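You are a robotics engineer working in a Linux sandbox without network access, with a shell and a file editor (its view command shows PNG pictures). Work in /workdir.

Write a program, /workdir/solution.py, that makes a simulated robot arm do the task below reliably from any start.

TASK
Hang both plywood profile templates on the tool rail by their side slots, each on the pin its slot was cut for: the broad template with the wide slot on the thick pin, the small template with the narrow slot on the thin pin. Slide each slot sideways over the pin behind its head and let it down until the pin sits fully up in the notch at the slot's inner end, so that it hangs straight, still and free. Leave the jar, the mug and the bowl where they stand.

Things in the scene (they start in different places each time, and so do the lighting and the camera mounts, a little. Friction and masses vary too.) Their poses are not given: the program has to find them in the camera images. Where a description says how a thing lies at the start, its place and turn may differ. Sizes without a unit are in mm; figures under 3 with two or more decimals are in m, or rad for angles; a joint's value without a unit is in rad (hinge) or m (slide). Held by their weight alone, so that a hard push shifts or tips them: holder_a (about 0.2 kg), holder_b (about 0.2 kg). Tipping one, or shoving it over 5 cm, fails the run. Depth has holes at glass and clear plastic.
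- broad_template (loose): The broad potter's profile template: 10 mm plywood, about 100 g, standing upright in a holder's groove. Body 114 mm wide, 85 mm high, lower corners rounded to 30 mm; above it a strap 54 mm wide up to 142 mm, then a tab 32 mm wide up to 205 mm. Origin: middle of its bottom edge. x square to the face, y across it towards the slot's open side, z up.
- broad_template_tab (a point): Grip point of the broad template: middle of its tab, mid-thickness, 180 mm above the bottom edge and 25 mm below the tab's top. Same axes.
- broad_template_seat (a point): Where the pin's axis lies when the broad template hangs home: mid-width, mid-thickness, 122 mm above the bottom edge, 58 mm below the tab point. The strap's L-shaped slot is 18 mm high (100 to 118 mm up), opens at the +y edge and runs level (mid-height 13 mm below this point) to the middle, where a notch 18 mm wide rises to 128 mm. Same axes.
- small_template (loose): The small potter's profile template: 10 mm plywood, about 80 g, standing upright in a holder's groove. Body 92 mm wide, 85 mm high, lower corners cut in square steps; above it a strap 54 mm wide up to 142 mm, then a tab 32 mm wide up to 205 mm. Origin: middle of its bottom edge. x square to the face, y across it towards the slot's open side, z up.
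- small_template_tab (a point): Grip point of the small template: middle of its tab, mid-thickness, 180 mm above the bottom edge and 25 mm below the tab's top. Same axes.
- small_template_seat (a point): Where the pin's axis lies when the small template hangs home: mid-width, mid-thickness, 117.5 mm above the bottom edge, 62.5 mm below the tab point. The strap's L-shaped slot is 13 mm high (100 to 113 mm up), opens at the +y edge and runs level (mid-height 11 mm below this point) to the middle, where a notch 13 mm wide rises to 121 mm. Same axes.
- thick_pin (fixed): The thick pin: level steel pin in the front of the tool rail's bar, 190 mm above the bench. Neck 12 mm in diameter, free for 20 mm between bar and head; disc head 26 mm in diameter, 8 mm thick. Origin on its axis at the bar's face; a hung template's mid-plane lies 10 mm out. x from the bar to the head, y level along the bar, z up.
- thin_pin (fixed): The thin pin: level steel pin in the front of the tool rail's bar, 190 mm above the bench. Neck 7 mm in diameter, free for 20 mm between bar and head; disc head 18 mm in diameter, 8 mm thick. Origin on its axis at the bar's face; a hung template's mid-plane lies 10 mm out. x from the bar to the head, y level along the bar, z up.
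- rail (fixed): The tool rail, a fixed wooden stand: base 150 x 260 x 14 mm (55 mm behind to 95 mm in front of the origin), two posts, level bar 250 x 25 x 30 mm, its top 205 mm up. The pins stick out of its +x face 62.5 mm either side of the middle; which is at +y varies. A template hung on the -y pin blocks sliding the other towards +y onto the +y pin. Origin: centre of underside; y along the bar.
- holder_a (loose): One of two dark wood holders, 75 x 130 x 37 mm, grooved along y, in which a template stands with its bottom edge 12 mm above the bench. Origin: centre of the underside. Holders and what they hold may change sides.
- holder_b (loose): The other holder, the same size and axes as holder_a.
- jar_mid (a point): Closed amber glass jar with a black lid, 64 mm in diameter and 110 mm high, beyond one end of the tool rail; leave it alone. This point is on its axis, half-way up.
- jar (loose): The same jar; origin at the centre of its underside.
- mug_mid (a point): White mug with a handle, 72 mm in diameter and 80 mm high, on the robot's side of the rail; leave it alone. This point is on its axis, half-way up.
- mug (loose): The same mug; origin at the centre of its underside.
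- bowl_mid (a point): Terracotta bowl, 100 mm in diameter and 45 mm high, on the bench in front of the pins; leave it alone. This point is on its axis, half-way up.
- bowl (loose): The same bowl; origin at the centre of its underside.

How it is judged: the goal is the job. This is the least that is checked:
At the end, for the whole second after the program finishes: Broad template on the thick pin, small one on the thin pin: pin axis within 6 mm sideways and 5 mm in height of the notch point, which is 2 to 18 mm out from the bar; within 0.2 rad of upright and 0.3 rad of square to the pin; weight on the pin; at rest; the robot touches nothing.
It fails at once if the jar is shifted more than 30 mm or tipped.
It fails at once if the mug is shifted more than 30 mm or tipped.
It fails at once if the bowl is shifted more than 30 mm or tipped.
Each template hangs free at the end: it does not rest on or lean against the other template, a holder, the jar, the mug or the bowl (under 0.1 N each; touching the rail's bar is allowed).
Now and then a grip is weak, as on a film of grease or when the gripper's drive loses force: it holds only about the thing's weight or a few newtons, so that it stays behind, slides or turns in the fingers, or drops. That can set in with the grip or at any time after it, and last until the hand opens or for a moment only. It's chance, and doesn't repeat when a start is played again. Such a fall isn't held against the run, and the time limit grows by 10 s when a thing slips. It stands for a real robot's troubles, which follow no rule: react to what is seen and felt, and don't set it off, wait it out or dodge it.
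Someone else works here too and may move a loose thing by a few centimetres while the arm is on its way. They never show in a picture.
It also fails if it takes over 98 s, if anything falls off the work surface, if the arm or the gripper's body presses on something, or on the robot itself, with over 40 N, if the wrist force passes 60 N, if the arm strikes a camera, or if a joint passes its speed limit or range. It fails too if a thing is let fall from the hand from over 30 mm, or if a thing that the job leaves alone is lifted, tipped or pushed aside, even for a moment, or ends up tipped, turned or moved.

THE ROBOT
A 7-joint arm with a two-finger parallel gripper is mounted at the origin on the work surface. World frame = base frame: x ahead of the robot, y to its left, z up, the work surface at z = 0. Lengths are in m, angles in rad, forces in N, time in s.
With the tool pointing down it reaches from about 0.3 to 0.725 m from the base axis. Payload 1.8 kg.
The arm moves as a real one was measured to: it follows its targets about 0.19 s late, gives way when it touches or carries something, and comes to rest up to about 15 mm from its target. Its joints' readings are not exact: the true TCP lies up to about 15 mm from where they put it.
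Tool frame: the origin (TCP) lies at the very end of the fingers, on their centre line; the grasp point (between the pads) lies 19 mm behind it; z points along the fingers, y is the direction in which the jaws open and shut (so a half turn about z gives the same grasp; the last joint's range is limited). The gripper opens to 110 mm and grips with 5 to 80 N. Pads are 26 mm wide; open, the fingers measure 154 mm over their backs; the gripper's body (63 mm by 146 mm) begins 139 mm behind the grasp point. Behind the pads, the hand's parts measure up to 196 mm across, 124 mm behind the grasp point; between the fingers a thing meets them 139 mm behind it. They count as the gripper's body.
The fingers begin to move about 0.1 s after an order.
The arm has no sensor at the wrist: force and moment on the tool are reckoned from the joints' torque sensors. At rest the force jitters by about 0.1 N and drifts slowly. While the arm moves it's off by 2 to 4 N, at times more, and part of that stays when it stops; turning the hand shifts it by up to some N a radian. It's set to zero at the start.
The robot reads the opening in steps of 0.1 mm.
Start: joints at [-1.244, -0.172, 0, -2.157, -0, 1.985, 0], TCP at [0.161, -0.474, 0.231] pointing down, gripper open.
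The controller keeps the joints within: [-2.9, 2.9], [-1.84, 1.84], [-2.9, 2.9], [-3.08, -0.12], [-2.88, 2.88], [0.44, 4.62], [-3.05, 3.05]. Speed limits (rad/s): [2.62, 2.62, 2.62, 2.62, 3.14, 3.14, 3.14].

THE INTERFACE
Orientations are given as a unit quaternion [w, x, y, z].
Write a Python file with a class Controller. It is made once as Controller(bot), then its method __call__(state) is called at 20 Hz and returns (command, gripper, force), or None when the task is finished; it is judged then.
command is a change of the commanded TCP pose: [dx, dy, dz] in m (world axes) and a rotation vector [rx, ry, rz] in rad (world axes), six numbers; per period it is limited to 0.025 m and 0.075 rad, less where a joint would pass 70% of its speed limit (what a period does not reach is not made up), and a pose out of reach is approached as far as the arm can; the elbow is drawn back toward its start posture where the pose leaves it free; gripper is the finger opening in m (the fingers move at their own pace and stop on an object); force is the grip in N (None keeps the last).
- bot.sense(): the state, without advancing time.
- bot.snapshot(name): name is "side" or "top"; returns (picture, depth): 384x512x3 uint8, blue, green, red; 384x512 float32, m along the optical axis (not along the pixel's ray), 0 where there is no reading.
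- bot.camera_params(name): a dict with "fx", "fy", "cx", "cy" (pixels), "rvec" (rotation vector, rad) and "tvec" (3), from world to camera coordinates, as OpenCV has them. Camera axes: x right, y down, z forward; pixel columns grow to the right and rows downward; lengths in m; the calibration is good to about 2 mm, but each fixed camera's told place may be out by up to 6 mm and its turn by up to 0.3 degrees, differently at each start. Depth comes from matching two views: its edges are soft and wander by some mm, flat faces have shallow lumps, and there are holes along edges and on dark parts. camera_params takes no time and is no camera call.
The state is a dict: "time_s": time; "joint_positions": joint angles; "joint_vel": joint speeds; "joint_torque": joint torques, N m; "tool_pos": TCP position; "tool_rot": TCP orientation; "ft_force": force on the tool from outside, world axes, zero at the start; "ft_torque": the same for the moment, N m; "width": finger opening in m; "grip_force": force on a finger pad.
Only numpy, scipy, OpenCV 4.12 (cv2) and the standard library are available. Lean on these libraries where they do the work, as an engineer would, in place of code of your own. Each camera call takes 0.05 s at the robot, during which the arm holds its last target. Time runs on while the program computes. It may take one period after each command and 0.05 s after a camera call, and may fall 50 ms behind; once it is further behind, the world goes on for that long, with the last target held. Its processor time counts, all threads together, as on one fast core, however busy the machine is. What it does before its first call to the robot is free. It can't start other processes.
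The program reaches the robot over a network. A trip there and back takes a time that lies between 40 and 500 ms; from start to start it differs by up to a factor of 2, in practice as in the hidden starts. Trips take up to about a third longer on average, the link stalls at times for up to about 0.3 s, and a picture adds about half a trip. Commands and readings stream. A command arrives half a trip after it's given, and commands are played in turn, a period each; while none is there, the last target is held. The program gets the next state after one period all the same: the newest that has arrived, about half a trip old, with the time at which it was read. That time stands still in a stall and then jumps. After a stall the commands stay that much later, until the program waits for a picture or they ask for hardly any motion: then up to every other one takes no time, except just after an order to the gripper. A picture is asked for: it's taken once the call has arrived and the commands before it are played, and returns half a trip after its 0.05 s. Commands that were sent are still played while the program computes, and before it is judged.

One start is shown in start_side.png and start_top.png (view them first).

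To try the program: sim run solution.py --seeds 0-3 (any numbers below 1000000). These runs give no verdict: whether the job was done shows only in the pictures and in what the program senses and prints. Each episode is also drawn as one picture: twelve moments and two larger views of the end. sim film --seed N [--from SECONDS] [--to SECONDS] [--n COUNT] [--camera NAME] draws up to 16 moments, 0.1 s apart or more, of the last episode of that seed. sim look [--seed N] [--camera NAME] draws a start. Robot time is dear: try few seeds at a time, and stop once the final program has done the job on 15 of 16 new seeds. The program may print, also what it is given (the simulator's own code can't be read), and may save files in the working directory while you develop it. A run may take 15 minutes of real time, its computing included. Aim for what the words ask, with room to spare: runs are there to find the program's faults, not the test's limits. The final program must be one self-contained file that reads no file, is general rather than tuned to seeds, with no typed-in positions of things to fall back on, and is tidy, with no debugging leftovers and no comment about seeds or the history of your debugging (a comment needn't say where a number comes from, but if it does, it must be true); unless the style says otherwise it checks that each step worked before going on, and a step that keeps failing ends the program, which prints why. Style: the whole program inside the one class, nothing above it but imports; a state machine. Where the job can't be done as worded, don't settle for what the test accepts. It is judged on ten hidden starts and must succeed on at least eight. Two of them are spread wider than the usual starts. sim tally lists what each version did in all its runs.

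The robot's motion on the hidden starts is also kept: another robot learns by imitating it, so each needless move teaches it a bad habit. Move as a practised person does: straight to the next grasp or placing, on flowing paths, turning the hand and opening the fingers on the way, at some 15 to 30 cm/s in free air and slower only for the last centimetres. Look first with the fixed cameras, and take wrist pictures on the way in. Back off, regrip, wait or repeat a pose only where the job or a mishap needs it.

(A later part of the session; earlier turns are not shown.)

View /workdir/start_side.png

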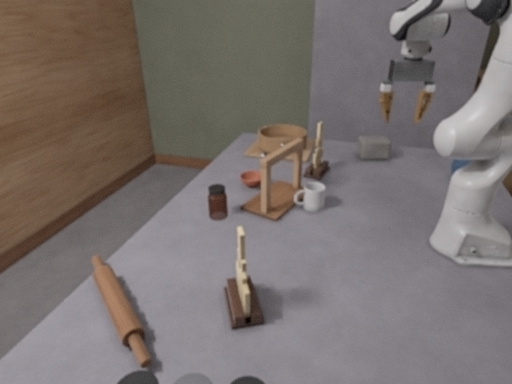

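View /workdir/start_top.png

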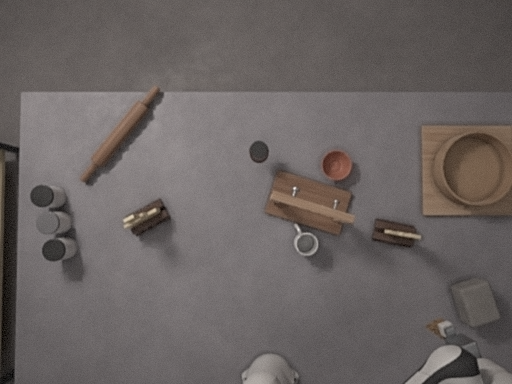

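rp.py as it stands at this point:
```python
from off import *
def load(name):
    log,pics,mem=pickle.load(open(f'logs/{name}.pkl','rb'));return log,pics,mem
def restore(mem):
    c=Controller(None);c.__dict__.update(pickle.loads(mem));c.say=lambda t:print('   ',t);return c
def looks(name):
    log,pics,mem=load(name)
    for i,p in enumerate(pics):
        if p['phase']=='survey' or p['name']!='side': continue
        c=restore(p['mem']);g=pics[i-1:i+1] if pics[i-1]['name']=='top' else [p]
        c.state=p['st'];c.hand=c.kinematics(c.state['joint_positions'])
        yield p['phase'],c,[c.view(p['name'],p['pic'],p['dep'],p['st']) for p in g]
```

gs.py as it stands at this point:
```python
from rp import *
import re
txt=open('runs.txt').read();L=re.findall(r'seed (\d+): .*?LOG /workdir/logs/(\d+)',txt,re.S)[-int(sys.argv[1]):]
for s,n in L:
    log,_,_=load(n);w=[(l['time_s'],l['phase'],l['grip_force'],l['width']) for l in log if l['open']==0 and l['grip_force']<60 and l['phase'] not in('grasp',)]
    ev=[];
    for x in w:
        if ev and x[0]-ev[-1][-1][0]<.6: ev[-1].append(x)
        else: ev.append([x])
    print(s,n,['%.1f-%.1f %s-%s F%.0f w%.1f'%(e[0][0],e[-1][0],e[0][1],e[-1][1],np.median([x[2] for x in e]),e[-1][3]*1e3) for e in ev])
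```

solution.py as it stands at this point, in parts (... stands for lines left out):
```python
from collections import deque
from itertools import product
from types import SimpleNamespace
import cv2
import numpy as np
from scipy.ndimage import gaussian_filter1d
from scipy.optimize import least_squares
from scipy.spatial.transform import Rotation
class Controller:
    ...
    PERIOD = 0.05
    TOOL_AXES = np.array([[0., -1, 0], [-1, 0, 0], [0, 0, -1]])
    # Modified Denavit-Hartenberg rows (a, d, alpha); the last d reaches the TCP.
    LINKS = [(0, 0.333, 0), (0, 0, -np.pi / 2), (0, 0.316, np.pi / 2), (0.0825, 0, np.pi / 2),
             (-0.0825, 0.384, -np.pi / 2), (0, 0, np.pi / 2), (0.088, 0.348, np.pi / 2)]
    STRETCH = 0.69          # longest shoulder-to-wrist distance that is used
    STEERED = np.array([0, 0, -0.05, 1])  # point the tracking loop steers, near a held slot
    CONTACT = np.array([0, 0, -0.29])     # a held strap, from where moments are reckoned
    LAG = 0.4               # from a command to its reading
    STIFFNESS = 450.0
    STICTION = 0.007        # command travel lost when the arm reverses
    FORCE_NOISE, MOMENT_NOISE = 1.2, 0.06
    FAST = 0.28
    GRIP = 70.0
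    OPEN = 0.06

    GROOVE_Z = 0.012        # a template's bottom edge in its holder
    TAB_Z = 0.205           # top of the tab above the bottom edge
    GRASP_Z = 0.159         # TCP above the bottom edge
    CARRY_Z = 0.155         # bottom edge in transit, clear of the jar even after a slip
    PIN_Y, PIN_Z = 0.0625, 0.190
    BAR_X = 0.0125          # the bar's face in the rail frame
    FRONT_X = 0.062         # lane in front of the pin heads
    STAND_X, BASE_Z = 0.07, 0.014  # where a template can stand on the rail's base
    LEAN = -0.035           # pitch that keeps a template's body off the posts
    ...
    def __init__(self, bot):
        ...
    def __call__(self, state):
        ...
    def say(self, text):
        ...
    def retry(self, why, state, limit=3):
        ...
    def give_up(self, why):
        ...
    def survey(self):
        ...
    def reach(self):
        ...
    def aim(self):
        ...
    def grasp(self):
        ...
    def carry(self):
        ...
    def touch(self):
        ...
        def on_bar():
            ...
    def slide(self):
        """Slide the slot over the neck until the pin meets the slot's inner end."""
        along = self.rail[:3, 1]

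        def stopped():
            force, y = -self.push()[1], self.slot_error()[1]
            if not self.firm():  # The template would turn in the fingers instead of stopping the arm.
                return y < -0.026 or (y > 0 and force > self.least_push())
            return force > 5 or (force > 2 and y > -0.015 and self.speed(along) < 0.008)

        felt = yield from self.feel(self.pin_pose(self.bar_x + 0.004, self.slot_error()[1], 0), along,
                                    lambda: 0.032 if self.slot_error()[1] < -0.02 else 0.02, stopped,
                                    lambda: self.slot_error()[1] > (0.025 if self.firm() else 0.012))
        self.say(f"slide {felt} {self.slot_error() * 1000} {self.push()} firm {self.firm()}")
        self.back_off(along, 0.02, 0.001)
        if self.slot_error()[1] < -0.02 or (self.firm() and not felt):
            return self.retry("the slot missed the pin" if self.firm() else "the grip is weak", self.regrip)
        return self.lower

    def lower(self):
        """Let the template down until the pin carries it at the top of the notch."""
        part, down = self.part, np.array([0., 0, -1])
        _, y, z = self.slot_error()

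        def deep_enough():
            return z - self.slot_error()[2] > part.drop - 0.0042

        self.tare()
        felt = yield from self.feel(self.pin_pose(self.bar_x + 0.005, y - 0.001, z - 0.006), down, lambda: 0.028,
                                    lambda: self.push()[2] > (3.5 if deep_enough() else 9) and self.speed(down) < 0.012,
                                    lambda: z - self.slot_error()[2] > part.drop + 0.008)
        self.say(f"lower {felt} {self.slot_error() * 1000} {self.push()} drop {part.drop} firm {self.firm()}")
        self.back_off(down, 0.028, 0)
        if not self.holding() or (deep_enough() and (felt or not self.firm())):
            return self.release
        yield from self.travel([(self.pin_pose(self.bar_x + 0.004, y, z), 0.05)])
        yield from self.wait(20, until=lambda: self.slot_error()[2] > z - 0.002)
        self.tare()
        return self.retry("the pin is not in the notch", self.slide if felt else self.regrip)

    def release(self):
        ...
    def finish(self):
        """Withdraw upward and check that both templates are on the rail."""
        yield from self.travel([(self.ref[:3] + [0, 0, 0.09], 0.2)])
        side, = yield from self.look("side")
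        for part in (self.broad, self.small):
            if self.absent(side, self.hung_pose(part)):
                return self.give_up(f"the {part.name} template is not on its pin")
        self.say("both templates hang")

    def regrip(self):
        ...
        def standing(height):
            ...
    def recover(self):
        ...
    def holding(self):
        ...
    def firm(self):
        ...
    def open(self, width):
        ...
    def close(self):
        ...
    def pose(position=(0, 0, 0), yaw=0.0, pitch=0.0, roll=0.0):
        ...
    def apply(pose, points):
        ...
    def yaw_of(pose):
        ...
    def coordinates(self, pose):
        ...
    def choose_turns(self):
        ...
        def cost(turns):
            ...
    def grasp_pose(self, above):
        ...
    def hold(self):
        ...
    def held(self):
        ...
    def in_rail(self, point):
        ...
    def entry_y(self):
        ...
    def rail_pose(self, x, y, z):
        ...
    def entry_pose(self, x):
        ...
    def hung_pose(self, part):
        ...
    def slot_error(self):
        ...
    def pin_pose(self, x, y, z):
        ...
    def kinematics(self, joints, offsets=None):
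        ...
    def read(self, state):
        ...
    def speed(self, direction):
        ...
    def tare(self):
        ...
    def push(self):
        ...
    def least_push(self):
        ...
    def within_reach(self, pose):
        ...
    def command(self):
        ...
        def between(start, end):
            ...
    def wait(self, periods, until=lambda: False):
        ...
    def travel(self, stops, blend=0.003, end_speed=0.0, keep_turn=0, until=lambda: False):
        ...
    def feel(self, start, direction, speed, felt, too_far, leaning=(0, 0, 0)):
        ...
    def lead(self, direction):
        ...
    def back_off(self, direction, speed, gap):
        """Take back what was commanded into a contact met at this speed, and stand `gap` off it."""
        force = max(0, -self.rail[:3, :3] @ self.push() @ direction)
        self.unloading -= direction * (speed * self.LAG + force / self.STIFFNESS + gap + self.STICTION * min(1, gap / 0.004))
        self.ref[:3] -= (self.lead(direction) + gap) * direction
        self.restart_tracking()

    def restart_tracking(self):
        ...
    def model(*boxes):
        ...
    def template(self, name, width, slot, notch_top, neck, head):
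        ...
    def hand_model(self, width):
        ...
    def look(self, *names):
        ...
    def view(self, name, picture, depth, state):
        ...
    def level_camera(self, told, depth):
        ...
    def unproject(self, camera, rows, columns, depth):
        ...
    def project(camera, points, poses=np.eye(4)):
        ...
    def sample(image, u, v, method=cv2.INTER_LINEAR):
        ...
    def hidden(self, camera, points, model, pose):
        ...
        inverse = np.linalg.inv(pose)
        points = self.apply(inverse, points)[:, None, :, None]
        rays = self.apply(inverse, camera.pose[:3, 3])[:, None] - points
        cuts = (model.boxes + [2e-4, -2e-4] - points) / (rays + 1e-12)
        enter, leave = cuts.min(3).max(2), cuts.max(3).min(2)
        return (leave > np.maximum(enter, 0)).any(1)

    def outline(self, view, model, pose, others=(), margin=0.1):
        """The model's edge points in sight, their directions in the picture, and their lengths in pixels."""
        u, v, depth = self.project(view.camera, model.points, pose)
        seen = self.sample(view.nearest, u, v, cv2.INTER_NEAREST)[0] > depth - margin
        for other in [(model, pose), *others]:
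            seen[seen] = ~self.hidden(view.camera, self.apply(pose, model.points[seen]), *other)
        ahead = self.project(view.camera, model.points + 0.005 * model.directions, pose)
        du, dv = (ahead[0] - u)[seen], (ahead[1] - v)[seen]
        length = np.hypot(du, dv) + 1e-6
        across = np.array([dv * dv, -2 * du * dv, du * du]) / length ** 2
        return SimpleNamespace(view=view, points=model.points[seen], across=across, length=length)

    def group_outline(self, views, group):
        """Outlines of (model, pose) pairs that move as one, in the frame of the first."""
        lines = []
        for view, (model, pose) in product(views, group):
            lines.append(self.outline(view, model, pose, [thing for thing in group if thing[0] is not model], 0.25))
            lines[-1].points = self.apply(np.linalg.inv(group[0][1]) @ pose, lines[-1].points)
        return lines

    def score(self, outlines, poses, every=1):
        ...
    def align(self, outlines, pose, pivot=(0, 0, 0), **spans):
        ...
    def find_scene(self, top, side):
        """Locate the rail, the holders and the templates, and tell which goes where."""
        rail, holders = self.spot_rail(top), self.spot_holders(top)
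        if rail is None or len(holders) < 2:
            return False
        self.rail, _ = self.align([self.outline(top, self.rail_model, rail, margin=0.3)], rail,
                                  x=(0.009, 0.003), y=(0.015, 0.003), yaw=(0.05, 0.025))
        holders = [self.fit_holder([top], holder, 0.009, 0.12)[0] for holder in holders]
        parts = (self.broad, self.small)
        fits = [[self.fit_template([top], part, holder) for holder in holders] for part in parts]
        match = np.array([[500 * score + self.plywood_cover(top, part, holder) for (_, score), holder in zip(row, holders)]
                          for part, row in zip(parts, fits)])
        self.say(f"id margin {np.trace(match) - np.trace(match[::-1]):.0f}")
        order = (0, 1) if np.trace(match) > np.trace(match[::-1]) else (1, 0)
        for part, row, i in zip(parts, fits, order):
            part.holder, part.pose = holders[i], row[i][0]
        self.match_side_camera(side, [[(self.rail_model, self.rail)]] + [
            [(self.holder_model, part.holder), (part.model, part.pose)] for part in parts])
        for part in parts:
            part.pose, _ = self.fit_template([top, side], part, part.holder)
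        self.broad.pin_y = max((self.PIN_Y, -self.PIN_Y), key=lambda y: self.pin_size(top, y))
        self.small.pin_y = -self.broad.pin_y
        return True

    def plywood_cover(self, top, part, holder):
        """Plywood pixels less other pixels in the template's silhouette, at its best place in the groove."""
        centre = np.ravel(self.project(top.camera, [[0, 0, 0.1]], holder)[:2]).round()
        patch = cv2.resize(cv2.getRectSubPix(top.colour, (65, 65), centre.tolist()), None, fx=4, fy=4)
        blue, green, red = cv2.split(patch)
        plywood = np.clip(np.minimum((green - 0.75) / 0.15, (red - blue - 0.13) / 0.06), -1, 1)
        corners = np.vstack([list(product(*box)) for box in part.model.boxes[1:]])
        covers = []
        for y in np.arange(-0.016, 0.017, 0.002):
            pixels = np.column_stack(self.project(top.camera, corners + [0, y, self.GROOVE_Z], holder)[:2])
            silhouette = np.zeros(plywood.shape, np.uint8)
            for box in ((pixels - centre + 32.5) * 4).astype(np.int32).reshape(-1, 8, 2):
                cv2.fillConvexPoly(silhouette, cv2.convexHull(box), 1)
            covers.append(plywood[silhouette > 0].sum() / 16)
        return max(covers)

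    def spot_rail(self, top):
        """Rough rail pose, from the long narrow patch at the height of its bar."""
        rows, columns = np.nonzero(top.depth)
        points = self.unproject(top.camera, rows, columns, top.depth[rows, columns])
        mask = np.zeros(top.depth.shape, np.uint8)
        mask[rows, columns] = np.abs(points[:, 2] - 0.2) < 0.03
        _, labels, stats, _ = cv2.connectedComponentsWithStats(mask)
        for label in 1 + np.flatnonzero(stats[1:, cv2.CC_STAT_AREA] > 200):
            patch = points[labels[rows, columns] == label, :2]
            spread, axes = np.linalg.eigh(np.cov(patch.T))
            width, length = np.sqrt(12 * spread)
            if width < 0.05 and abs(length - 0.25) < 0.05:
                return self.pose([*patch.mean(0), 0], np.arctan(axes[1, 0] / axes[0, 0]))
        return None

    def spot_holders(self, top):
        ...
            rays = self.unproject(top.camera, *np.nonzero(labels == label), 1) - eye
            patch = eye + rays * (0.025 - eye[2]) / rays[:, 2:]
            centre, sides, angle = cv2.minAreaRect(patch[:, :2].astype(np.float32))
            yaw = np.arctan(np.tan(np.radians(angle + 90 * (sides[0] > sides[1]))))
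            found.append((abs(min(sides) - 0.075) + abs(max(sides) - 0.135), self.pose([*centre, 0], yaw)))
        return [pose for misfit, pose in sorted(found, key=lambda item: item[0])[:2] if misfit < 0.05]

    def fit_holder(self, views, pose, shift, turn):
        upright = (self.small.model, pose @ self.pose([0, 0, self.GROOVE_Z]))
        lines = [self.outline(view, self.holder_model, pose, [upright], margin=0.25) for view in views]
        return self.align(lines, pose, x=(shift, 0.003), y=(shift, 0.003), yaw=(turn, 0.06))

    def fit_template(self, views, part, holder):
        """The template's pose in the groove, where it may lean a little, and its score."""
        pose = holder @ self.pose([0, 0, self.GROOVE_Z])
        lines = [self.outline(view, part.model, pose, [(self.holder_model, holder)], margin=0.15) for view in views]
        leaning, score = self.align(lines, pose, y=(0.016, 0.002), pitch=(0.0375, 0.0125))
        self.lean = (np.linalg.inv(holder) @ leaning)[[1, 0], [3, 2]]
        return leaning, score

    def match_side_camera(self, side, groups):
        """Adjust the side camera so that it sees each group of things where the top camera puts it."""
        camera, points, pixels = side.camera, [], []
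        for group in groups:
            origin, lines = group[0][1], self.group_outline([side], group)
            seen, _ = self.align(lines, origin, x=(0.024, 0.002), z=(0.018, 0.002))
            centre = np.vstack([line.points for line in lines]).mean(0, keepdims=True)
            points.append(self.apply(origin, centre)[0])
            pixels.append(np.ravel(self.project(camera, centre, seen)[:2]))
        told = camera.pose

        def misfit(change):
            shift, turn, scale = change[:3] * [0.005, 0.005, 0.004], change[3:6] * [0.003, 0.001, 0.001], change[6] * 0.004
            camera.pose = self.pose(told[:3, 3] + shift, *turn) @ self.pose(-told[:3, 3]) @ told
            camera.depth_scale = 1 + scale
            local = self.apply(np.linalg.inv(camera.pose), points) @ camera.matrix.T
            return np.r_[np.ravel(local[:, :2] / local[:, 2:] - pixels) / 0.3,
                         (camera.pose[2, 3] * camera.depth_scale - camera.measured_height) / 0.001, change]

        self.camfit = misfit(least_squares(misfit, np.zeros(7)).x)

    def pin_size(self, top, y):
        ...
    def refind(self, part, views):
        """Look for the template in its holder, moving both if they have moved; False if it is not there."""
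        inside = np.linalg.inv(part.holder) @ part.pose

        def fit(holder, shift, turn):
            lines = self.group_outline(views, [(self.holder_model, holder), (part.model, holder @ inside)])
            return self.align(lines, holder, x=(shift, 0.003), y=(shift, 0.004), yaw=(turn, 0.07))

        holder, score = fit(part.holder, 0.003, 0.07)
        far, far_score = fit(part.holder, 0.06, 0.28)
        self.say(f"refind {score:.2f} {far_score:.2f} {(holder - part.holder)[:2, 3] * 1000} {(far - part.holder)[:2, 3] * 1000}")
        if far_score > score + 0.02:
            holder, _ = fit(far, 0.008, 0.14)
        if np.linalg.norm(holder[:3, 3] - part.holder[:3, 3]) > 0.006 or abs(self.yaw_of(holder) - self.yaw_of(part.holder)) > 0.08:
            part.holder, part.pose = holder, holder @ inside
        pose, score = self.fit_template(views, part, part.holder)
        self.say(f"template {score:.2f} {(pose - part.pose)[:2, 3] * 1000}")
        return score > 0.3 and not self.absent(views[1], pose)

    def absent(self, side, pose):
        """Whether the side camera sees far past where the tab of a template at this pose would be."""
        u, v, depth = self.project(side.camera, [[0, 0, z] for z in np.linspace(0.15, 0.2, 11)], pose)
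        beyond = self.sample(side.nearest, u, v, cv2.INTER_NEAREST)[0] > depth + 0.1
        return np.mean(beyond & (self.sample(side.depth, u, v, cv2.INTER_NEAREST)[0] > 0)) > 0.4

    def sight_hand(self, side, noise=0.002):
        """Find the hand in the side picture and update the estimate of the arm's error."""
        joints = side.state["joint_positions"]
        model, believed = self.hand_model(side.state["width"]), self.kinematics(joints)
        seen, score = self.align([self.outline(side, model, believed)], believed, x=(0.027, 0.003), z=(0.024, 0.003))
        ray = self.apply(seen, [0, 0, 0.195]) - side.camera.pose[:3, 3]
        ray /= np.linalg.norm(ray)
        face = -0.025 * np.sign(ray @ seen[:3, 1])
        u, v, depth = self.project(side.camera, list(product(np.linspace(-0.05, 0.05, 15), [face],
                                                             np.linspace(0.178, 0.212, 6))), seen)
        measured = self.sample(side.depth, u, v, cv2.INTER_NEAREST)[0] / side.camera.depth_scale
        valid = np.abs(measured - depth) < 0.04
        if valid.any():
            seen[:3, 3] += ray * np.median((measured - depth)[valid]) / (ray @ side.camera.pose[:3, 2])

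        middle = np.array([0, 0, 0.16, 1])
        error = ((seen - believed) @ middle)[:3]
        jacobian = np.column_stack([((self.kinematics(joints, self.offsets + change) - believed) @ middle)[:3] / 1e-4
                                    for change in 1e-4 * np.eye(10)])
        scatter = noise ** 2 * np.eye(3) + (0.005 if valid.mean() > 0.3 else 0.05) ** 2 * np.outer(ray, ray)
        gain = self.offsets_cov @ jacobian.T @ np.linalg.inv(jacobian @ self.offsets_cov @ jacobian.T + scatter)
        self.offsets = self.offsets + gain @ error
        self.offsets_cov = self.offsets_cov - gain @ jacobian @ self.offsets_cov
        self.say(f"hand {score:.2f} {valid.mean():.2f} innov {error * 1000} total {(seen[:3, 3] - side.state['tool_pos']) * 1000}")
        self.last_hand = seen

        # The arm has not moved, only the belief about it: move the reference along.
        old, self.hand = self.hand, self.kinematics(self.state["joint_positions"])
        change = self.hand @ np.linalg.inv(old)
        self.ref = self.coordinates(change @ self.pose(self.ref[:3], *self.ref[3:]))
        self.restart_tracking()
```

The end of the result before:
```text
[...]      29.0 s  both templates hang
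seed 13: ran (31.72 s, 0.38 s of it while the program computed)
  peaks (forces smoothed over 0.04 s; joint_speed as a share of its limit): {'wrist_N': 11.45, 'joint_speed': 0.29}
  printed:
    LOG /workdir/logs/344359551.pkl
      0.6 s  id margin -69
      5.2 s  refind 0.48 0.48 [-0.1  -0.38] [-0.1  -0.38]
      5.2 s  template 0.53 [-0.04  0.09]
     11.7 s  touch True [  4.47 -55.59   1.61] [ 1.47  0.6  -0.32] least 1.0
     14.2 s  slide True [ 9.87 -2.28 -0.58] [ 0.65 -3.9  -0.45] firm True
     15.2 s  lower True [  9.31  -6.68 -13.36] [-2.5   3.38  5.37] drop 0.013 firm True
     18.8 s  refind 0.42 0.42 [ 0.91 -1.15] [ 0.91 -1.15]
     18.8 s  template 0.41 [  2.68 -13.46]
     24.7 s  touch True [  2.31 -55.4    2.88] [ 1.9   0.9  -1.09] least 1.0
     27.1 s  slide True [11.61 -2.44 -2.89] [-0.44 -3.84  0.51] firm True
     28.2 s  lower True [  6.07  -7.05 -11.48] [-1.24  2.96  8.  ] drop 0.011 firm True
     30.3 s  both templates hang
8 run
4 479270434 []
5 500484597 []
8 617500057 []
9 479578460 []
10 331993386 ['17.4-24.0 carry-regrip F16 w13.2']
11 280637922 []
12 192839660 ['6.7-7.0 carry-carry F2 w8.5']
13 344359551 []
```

```bash
cd /workdir; cat > yy.py <<'E'
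from rp import *
import re,warnings;warnings.simplefilter('ignore')
from itertools import product
np.set_printoptions(precision=1,floatmode='fixed',sign=' ')
txt=open('runs.txt').read();E=[]
def cover(c,top,part,holder,ys,lo=.75):
    centre=np.ravel(c.project(top.camera,[[0,0,.1]],holder)[:2]).round()
    b,g,r=cv2.split(cv2.resize(cv2.getRectSubPix(top.colour,(65,65),centre.tolist()),None,fx=4,fy=4))
    p=np.clip(np.minimum((g-lo)/.15,(r-b-.13)/.06),-1,1);C=np.vstack([list(product(*x)) for x in part.model.boxes[1:]]);o=[]
    for y in ys:
        px=np.column_stack(c.project(top.camera,C+[0,y,.012],holder)[:2]);m=np.zeros(p.shape,np.uint8)
        for q in((px-centre+32.5)*4).astype(np.int32).reshape(-1,8,2): cv2.fillConvexPoly(m,cv2.convexHull(q),1)
        o.append(p[m>0].sum()/16)
    return np.array(o)
for blk in re.split(r'\nseed ',txt)[-int(sys.argv[1]):]:
    m=re.search(r'logs/(\d+)',blk)
    if not m: continue
    ends=[float(x) for x in re.findall(r'slide True \[ *\S+ +(\S+)',blk)]
    if len(ends)!=2: continue
    log,pics,mem=load(m[1]);c=restore(pics[2]['mem']);V=[c.view(p['name'],p['pic'],p['dep'],p['st']) for p in pics[:2]]
    for part,e in zip(c.todo,ends):
        used=(np.linalg.inv(part.holder)@part.pose)[1,3]*1e3;ys=np.arange(-.018,.0181,.001);base=part.holder@c.pose([0,0,.012])
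        P=np.array([[base@c.pose([0,y,0],pitch=a) for a in np.arange(-.03,.031,.01)] for y in ys]).reshape(-1,4,4)
        et,es=[c.score([c.outline(v,part.model,base,[(c.holder_model,part.holder)],.15)],P).reshape(len(ys),-1) for v in V]
        cv=cover(c,V[0],part,part.holder,ys);cv2_=cover(c,V[0],part,part.holder,ys,.65)
        est=np.array([ys[x.argmax()]*1e3 for x in(cv,cv2_,et.max(1),es.max(1),cv+500*et.max(1),cv+300*(et+es).max(1))])
        E.append(est-(used-e));print(blk[:3],part.name,'%5.2f true %5.1f'%(part.holder[1,3],used-e),E[-1])
    last=[p for p in pics if p['name']=='side'][-1];c2=restore(last['mem']);lv=c2.view('side',last['pic'],last['dep'],last['st'])
    def frac(v,pose):
        u,w,d=c.project(v.camera,[[0,0,z] for z in np.linspace(.15,.2,11)],pose);return np.mean((c.sample(v.nearest,u,w,0)[0]>d+.1)&(c.sample(v.depth,u,w,0)[0]>0))
    print('        present',[('%.2f %.1f'%(c.fit_template([V[1]],p,p.holder)[1],frac(V[1],p.pose))) for p in c.todo],'gone',[('%.2f %.1f'%(c.fit_template([lv],p,p.holder)[1],frac(lv,p.pose))) for p in c.todo],'hung',['%.1f'%frac(lv,c.hung_pose(p)) for p in c.todo])
print(np.mean(E,0),np.std(E,0))
E
python3 yy.py 28
```

```text
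3:  broad  0.37 true  -8.7 [ 0.7  0.7 -0.3 -3.3  0.7  0.7]
3:  small -0.28 true  -4.3 [-0.7 -0.7 -0.7  1.3 -0.7 -0.7]
        present ['0.45 0.0', '0.41 0.0'] gone ['0.21 1.0', '0.30 0.5'] hung ['0.0', '0.0']
6:  broad  0.28 true   8.6 [-4.6 -4.6 -4.6 -2.6 -4.6 -4.6]
6:  small -0.27 true   1.8 [ 0.2  0.2  1.2  0.2  1.2  1.2]
        present ['0.39 0.0', '0.41 0.0'] gone ['0.25 1.0', '0.15 0.8'] hung ['0.0', '0.0']
7:  small  0.34 true -10.6 [ 2.6  1.6  0.6 -3.4  1.6  1.6]
7:  broad -0.30 true  -8.1 [ 3.1  3.1  2.1 -0.9  3.1  3.1]
        present ['0.54 0.0', '0.45 0.0'] gone ['0.17 1.0', '0.16 0.9'] hung ['0.0', '0.0']
4:  small -0.38 true  -7.6 [ 0.6  0.6  0.6  0.6  0.6  0.6]
4:  broad  0.25 true   9.1 [-5.1 -5.1 -5.1 -6.1 -5.1 -5.1]
        present ['0.46 0.0', '0.53 0.0'] gone ['0.08 0.7', '0.23 1.0'] hung ['0.0', '0.0']
5:  broad  0.26 true   5.4 [-3.4 -2.4 -4.4 -3.4 -3.4 -3.4]
5:  small -0.33 true -11.9 [ 0.9  0.9  3.9 -6.1  0.9  0.9]
        present ['0.53 0.0', '0.42 0.0'] gone ['0.25 1.0', '0.19 0.7'] hung ['0.0', '0.0']
8:  small -0.46 true  -6.9 [ 0.9  2.9 -0.1 11.9  0.9  0.9]
8:  broad  0.40 true  15.5 [-1.5 -1.5 -4.5 -4.5 -3.5 -3.5]
        present ['0.47 0.1', '0.44 0.0'] gone ['0.13 1.0', '0.15 1.0'] hung ['0.0', '0.0']
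9:  small  0.33 true  19.4 [ -3.4  -3.4  -7.4 -13.4  -5.4  -4.4]
9:  broad -0.27 true  -5.0 [  1.0   1.0   0.0 -13.0   1.0   1.0]
        present ['0.55 0.0', '0.49 0.0'] gone ['0.13 1.0', '0.24 0.7'] hung ['0.0', '0.0']
10: small -0.27 true   6.1 [ 5.9  4.9  2.9  7.9  5.9  5.9]
10: broad  0.29 true  -0.3 [-0.7 -0.7 -3.7 -6.7 -2.7 -3.7]
        present ['0.43 0.0', '0.42 0.0'] gone ['0.17 0.8', '0.18 1.0'] hung ['0.0', '0.0']
11: small  0.30 true   4.2 [-0.2  0.8 -1.2 -4.2 -1.2 -1.2]
11: broad -0.33 true   9.6 [ 2.4  2.4  3.4  3.4  3.4  2.4]
        present ['0.43 0.0', '0.45 0.0'] gone ['0.29 1.0', '0.15 0.7'] hung ['0.0', '0.0']
12: small  0.22 true  15.6 [-4.6 -4.6 -6.6 -5.6 -4.6 -6.6]
12: broad -0.39 true   2.0 [ 4.0  4.0  3.0  3.0  2.0  2.0]
        present ['0.49 0.0', '0.47 0.0'] gone ['0.26 0.4', '0.23 0.8'] hung ['0.0', '0.0']
13: broad  0.36 true  -2.7 [-2.3 -2.3 -2.3 -2.3 -2.3 -2.3]
13: small -0.36 true   1.2 [ -1.2   0.8  -2.2 -19.2  -1.2  -1.2]
        present ['0.49 0.0', '0.41 0.0'] gone ['0.23 1.0', '0.23 1.0'] hung ['0.0', '0.0']
[-0.2 -0.1 -1.2 -3.0 -0.6 -0.7] [ 2.8  2.7  3.3  6.7  3.0  3.1]
```

```bash
cd /workdir; python3 - <<'E'
s=open('solution.py').read()
a=s.index("        parts = (self.broad, self.small)\n");b=s.index("        self.broad.pin_y = max(")
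s=s[:a]+'''        parts = (self.broad, self.small)
        fits = [[self.fit_template(top, part, holder) for holder in holders] for part in parts]
        match = np.array([[quality for _, quality in row] for row in fits])
        self.say(f"id margin {np.trace(match) - np.trace(match[::-1]):.0f}")
        order = (0, 1) if np.trace(match) > np.trace(match[::-1]) else (1, 0)
        for part, row, i in zip(parts, fits, order):
            part.holder, part.pose = holders[i], row[i][0]
        self.match_side_camera(side, [[(self.rail_model, self.rail)]] + [
            [(self.holder_model, part.holder), (part.model, part.pose)] for part in parts])
'''+s[b:]
a=s.index("    def plywood_cover");b=s.index("    def spot_rail");s=s[:a]+s[b:]
a=s.index("    def fit_holder");b=s.index("    def match_side_camera")
s=s[:a]+'''    def fit_holder(self, top, pose):
        upright = (self.small.model, pose @ self.pose([0, 0, self.GROOVE_Z]))
        lines = [self.outline(top, self.holder_model, pose, [upright])]
        return self.align(lines, pose, x=(0.009, 0.003), y=(0.009, 0.003), yaw=(0.12, 0.06))[0]

    def fit_template(self, top, part, holder):
        """The template's pose in this holder and how well it fits.

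        Its place along the groove is where its silhouette best covers the plywood pixels;
        its slight lean comes from the edges.
        """
        centre = np.ravel(self.project(top.camera, [[0, 0, 0.1]], holder)[:2]).round()
        patch = cv2.resize(cv2.getRectSubPix(top.colour, (65, 65), centre.tolist()), None, fx=4, fy=4)
        blue, green, red = cv2.split(patch)
        plywood = np.clip(np.minimum((green - 0.7) / 0.15, (red - blue - 0.13) / 0.06), -1, 1)
        corners = np.vstack([list(product(*box)) for box in part.model.boxes[1:]])

        def cover(y):
            pixels = np.column_stack(self.project(top.camera, corners + [0, y, self.GROOVE_Z], holder)[:2])
            silhouette = np.zeros(plywood.shape, np.uint8)
            for box in ((pixels - centre + 32.5) * 4).astype(np.int32).reshape(-1, 8, 2):
                cv2.fillConvexPoly(silhouette, cv2.convexHull(box), 1)
            return plywood[silhouette > 0].sum() / 16

        y = max(np.arange(-0.021, 0.022, 0.0015), key=cover)
        pose = holder @ self.pose([0, y, self.GROOVE_Z])
        pose, score = self.align([self.outline(top, part.model, pose, [(self.holder_model, holder)])], pose,
                                 pitch=(0.025, 0.0125))
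        return pose, cover(y) + 300 * score

'''+s[b:]
s=s.replace("[self.fit_holder([top], holder, 0.009, 0.12)[0] for","[self.fit_holder(top, holder) for").replace("others=(), margin=0.1)","others=(), margin=0.25)").replace("rail, margin=0.3)","rail)").replace("if thing[0] is not model], 0.25))","if thing[0] is not model]))").replace("self.outline(side, model, believed)]","self.outline(side, model, believed, margin=0.1)]")
a=s.index("        pose, score = self.fit_template(views, part, part.holder)");b=s.index("    def absent")
s=s[:a]+'''        line = self.outline(views[1], part.model, part.pose, [(self.holder_model, part.holder)])
        _, score = self.align([line], part.pose, x=(0.002, 0.002), y=(0.006, 0.003), pitch=(0.03, 0.01))
        self.say(f"template {score:.2f}")
        return score > 0.33

'''+s[b:]
s=s.replace("[0] > 0)) > 0.4","[0] > 0)) > 0.5")
s=s.replace('''        side, = yield from self.look("side")
        for part in (self.broad, self.small):
            if self.absent(side, self.hung_pose(part)):
                return self.give_up(f"the {part.name} template is not on its pin")
        self.say("both templates hang")
''','''        unseen = [self.broad, self.small]
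        for _ in range(3):
            side, = yield from self.look("side")
            unseen = [part for part in unseen if self.absent(side, self.hung_pose(part))]
            if not unseen:
                return self.say("both templates hang")
        return self.give_up(f"the {unseen[0].name} template is not on its pin")
''')
s=s.replace("speed * self.LAG + force / self.STIFFNESS + gap + self.STICTION * min(1, gap / 0.004)","speed * self.LAG + force / self.STIFFNESS + 2 * gap").replace("    STICTION = 0.007        # command travel lost when the arm reverses\n","").replace("STIFFNESS = 450.0","STIFFNESS = 550.0")
s=s.replace('''and stand `gap` off it."""''','''and stand `gap` off it.

        The gap counts twice because joint friction swallows about as much again.
        """''')
s=s.replace("self.back_off(along, 0.02, 0.001)","self.back_off(along, 0.015, 0)").replace("self.bar_x + 0.005, y - 0.001, z - 0.006","self.bar_x + 0.005, y, z - 0.006")
open('solution.py','w').write(s)
E
cat > probe.py <<'E'

class Controller(Controller):
    def finish(s):
        yield from super().finish()
        for k in range(10):
            v=s.view('side',*s.bot.snapshot('side'),s.bot.sense());o=[]
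            for p in(s.broad,s.small):
                h=s.hung_pose(p);L=[s.outline(v,p.model,h,[(s.rail_model,s.rail)])]
                q,sc=s.align(L,h,(0,0,.12),x=(.005,.001),roll=(.15,.015));o+=[(np.linalg.inv(h)@q)[2,1],(np.linalg.inv(h)@q)[0,3]*1e3]
            print(round(v.state['time_s'],2),np.array(o))
E
cat solution.py wrap.py probe.py > dev.py; sim run dev.py --seeds 4,8,14,15 | tee -a runs.txt | grep -v 'drawn\|hand 0'; python3 gs.py 4
```

```text
seed 4: ran (34.04 s, 0.33 s of it while the program computed)
  peaks (forces smoothed over 0.04 s; joint_speed as a share of its limit): {'wrist_N': 8.95, 'joint_speed': 0.47}
  printed:
    LOG /workdir/logs/534321767.pkl
      0.6 s  id margin 67
      3.1 s  refind 0.46 0.46 [2.78 3.34] [2.78 3.34]
      3.1 s  template 0.46
      9.6 s  touch True [  6.85 -60.43   1.83] [1.25 0.28 0.8 ] least 1.0
     12.4 s  slide True [11.15  0.41  0.07] [ 0.08 -2.38  1.22] firm True
     13.3 s  lower True [  9.1   -0.18 -10.91] [-2.03  2.21  6.67] drop 0.011 firm True
     16.9 s  refind 0.52 0.52 [-0.7   0.73] [-0.7   0.73]
     16.9 s  template 0.54
     24.2 s  touch True [  2.24 -56.28   0.52] [ 1.54 -0.    0.57] least 1.0
     26.3 s  slide True [ 9.2  -4.41 -1.01] [ 0.39 -2.87  0.28] firm True
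     27.2 s  lower True [  3.85  -4.75 -11.18] [-2.76  3.11  6.76] drop 0.013 firm True
     29.0 s  both templates hang
    29.39 [ 0.06  2.73 -0.05  3.83]
    29.75 [-0.01 -1.49 -0.1   0.85]
    30.11 [ 0.08  2.92 -0.11 -0.37]
    30.48 [ 0.11  2.69 -0.1   0.19]
    30.83 [ 0.09  2.67 -0.11 -0.22]
    31.19 [ 0.11  3.   -0.11  0.18]
    31.56 [ 0.09  2.91 -0.11  0.08]
    31.92 [ 0.09  3.   -0.11  0.01]
    32.27 [ 0.1   3.   -0.11  0.18]
    32.63 [ 0.09  3.   -0.11  0.03]
seed 8: ran (31.77 s, 0.46 s of it while the program computed)
  peaks (forces smoothed over 0.04 s; joint_speed as a share of its limit): {'wrist_N': 8.96, 'joint_speed': 0.26}
  printed:
    LOG /workdir/logs/687655417.pkl
      0.5 s  id margin -13
      2.7 s  refind 0.55 0.55 [-0.03 -0.58] [-0.03 -0.58]
      2.7 s  template 0.50
      9.1 s  touch True [  7.39 -56.42   1.74] [ 1.04 -0.7  -1.14] least 1.0
     11.4 s  slide True [12.9   1.08  0.1 ] [-0.31 -2.68 -1.49] firm True
     12.3 s  lower True [ 15.65   0.75 -11.31] [-1.64  1.56  6.32] drop 0.011 firm True
     15.7 s  refind 0.49 0.49 [ 0.08 -0.19] [ 0.08 -0.19]
     15.7 s  template 0.44
     22.7 s  touch True [  2.57 -55.78   1.15] [1.73 0.72 0.99] least 1.0
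     25.1 s  slide True [10.05 -1.89  0.14] [ 0.24 -2.16 -0.12] firm True
     26.0 s  lower True [  3.53  -1.85 -13.22] [-1.82  1.63  4.76] drop 0.013 firm True
     27.7 s  both templates hang
    27.97 [ 0.1  -0.6  -0.11 -4.4 ]
    28.23 [-0.09 -1.22 -0.05 -4.65]
    28.49 [ 0.1  -0.86 -0.14 -4.44]
    28.76 [ 0.13 -0.48 -0.11 -4.32]
    29.02 [ 0.11 -0.78 -0.11 -4.4 ]
    29.28 [ 0.14 -0.64 -0.11 -4.38]
    29.55 [ 0.16 -0.55 -0.11 -4.38]
    29.82 [ 0.14 -0.45 -0.16 -4.14]
    30.08 [ 0.14 -0.54 -0.14 -4.36]
    30.34 [ 0.14 -0.64 -0.13 -4.46]
seed 14: ran (32.8 s, 0.36 s of it while the program computed)
  peaks (forces smoothed over 0.04 s; joint_speed as a share of its limit): {'wrist_N': 8.96, 'joint_speed': 0.4}
  printed:
    LOG /workdir/logs/642517567.pkl
      0.6 s  id margin -31
      2.8 s  refind 0.46 0.46 [-0.59 -0.33] [-0.59 -0.33]
      2.8 s  template 0.47
      9.6 s  touch True [  5.93 -60.66   1.76] [ 1.45 -0.59 -0.56] least 1.0
     12.3 s  slide True [13.38  2.43 -1.35] [-0.22 -2.66 -0.68] firm True
     13.2 s  lower True [  9.42   1.95 -13.32] [-1.93  1.93  5.76] drop 0.013 firm True
     16.4 s  refind 0.47 0.47 [ 0.82 -0.32] [ 0.82 -0.32]
     16.4 s  template 0.44
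     23.5 s  touch True [  0.08 -52.91   0.28] [ 1.48  0.4  -0.8 ] least 1.0
     25.6 s  slide True [ 8.   -3.06 -0.95] [-0.13 -2.48 -2.14] firm True
     26.4 s  lower True [  2.08  -3.   -11.29] [-0.62  1.85  6.44] drop 0.011 firm True
     28.2 s  both templates hang
    28.52 [-0.13  1.71  0.17  1.46]
    28.85 [-0.12  1.62  0.11  1.13]
    29.18 [-0.12  1.62  0.17  1.14]
    29.48 [-0.12  1.67  0.1   1.14]
    29.81 [-0.12  1.67  0.17  1.14]
    30.12 [-0.12  1.62  0.1   1.14]
    30.44 [-0.12  1.67  0.1   1.14]
    30.77 [-0.12  1.67  0.16  1.45]
    31.08 [-0.12  1.49  0.11  1.09]
    31.41 [-0.12  1.71  0.1   1.14]
seed 15: ran (32.83 s, 0.37 s of it while the program computed)
  peaks (forces smoothed over 0.04 s; joint_speed as a share of its limit): {'wrist_N': 7.52, 'joint_speed': 0.33}
  printed:
    LOG /workdir/logs/532984649.pkl
      0.4 s  id margin -67
      5.1 s  refind 0.51 0.51 [ 0.31 -0.12] [ 0.31 -0.12]
      5.1 s  template 0.55
     11.3 s  touch True [  3.53 -52.45   0.3 ] [ 1.78 -0.42 -0.67] least 1.0
     13.4 s  slide True [ 8.74 -3.33 -0.26] [ 0.95 -3.61 -1.69] firm True
     14.2 s  lower True [  6.15  -5.05 -11.2 ] [-1.77  1.7   4.61] drop 0.011 firm True
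     18.3 s  refind 0.44 0.44 [0.17 1.22] [0.17 1.22]
     18.3 s  template 0.41
     24.1 s  touch True [  1.2  -59.66   0.42] [ 1.98 -0.97 -1.71] least 1.0
     26.8 s  slide True [ 6.09  3.16 -0.44] [-0.34 -2.2   0.42] firm True
     27.7 s  lower True [  9.     1.36 -13.41] [-0.71  1.02  4.91] drop 0.013 firm True
     29.3 s  both templates hang
    29.52 [-0.05  3.38 -0.05 -0.38]
    29.73 [-0.05  3.46 -0.04 -0.16]
    29.95 [-0.05  3.47 -0.05 -0.33]
    30.18 [-0.05  3.46 -0.04 -0.24]
    30.39 [-0.06  3.24 -0.04 -0.45]
    30.61 [-0.06  3.13 -0.05 -0.31]
    30.82 [-0.04  3.68 -0.04 -0.55]
    31.04 [-0.05  3.31 -0.04 -0.32]
    31.26 [-0.06  3.13 -0.03 -0.24]
    31.48 [-0.04  3.52 -0.05 -0.46]
4 run
4 534321767 ['19.0-19.3 carry-carry F3 w9.8']
8 687655417 []
14 642517567 []
15 532984649 []
```

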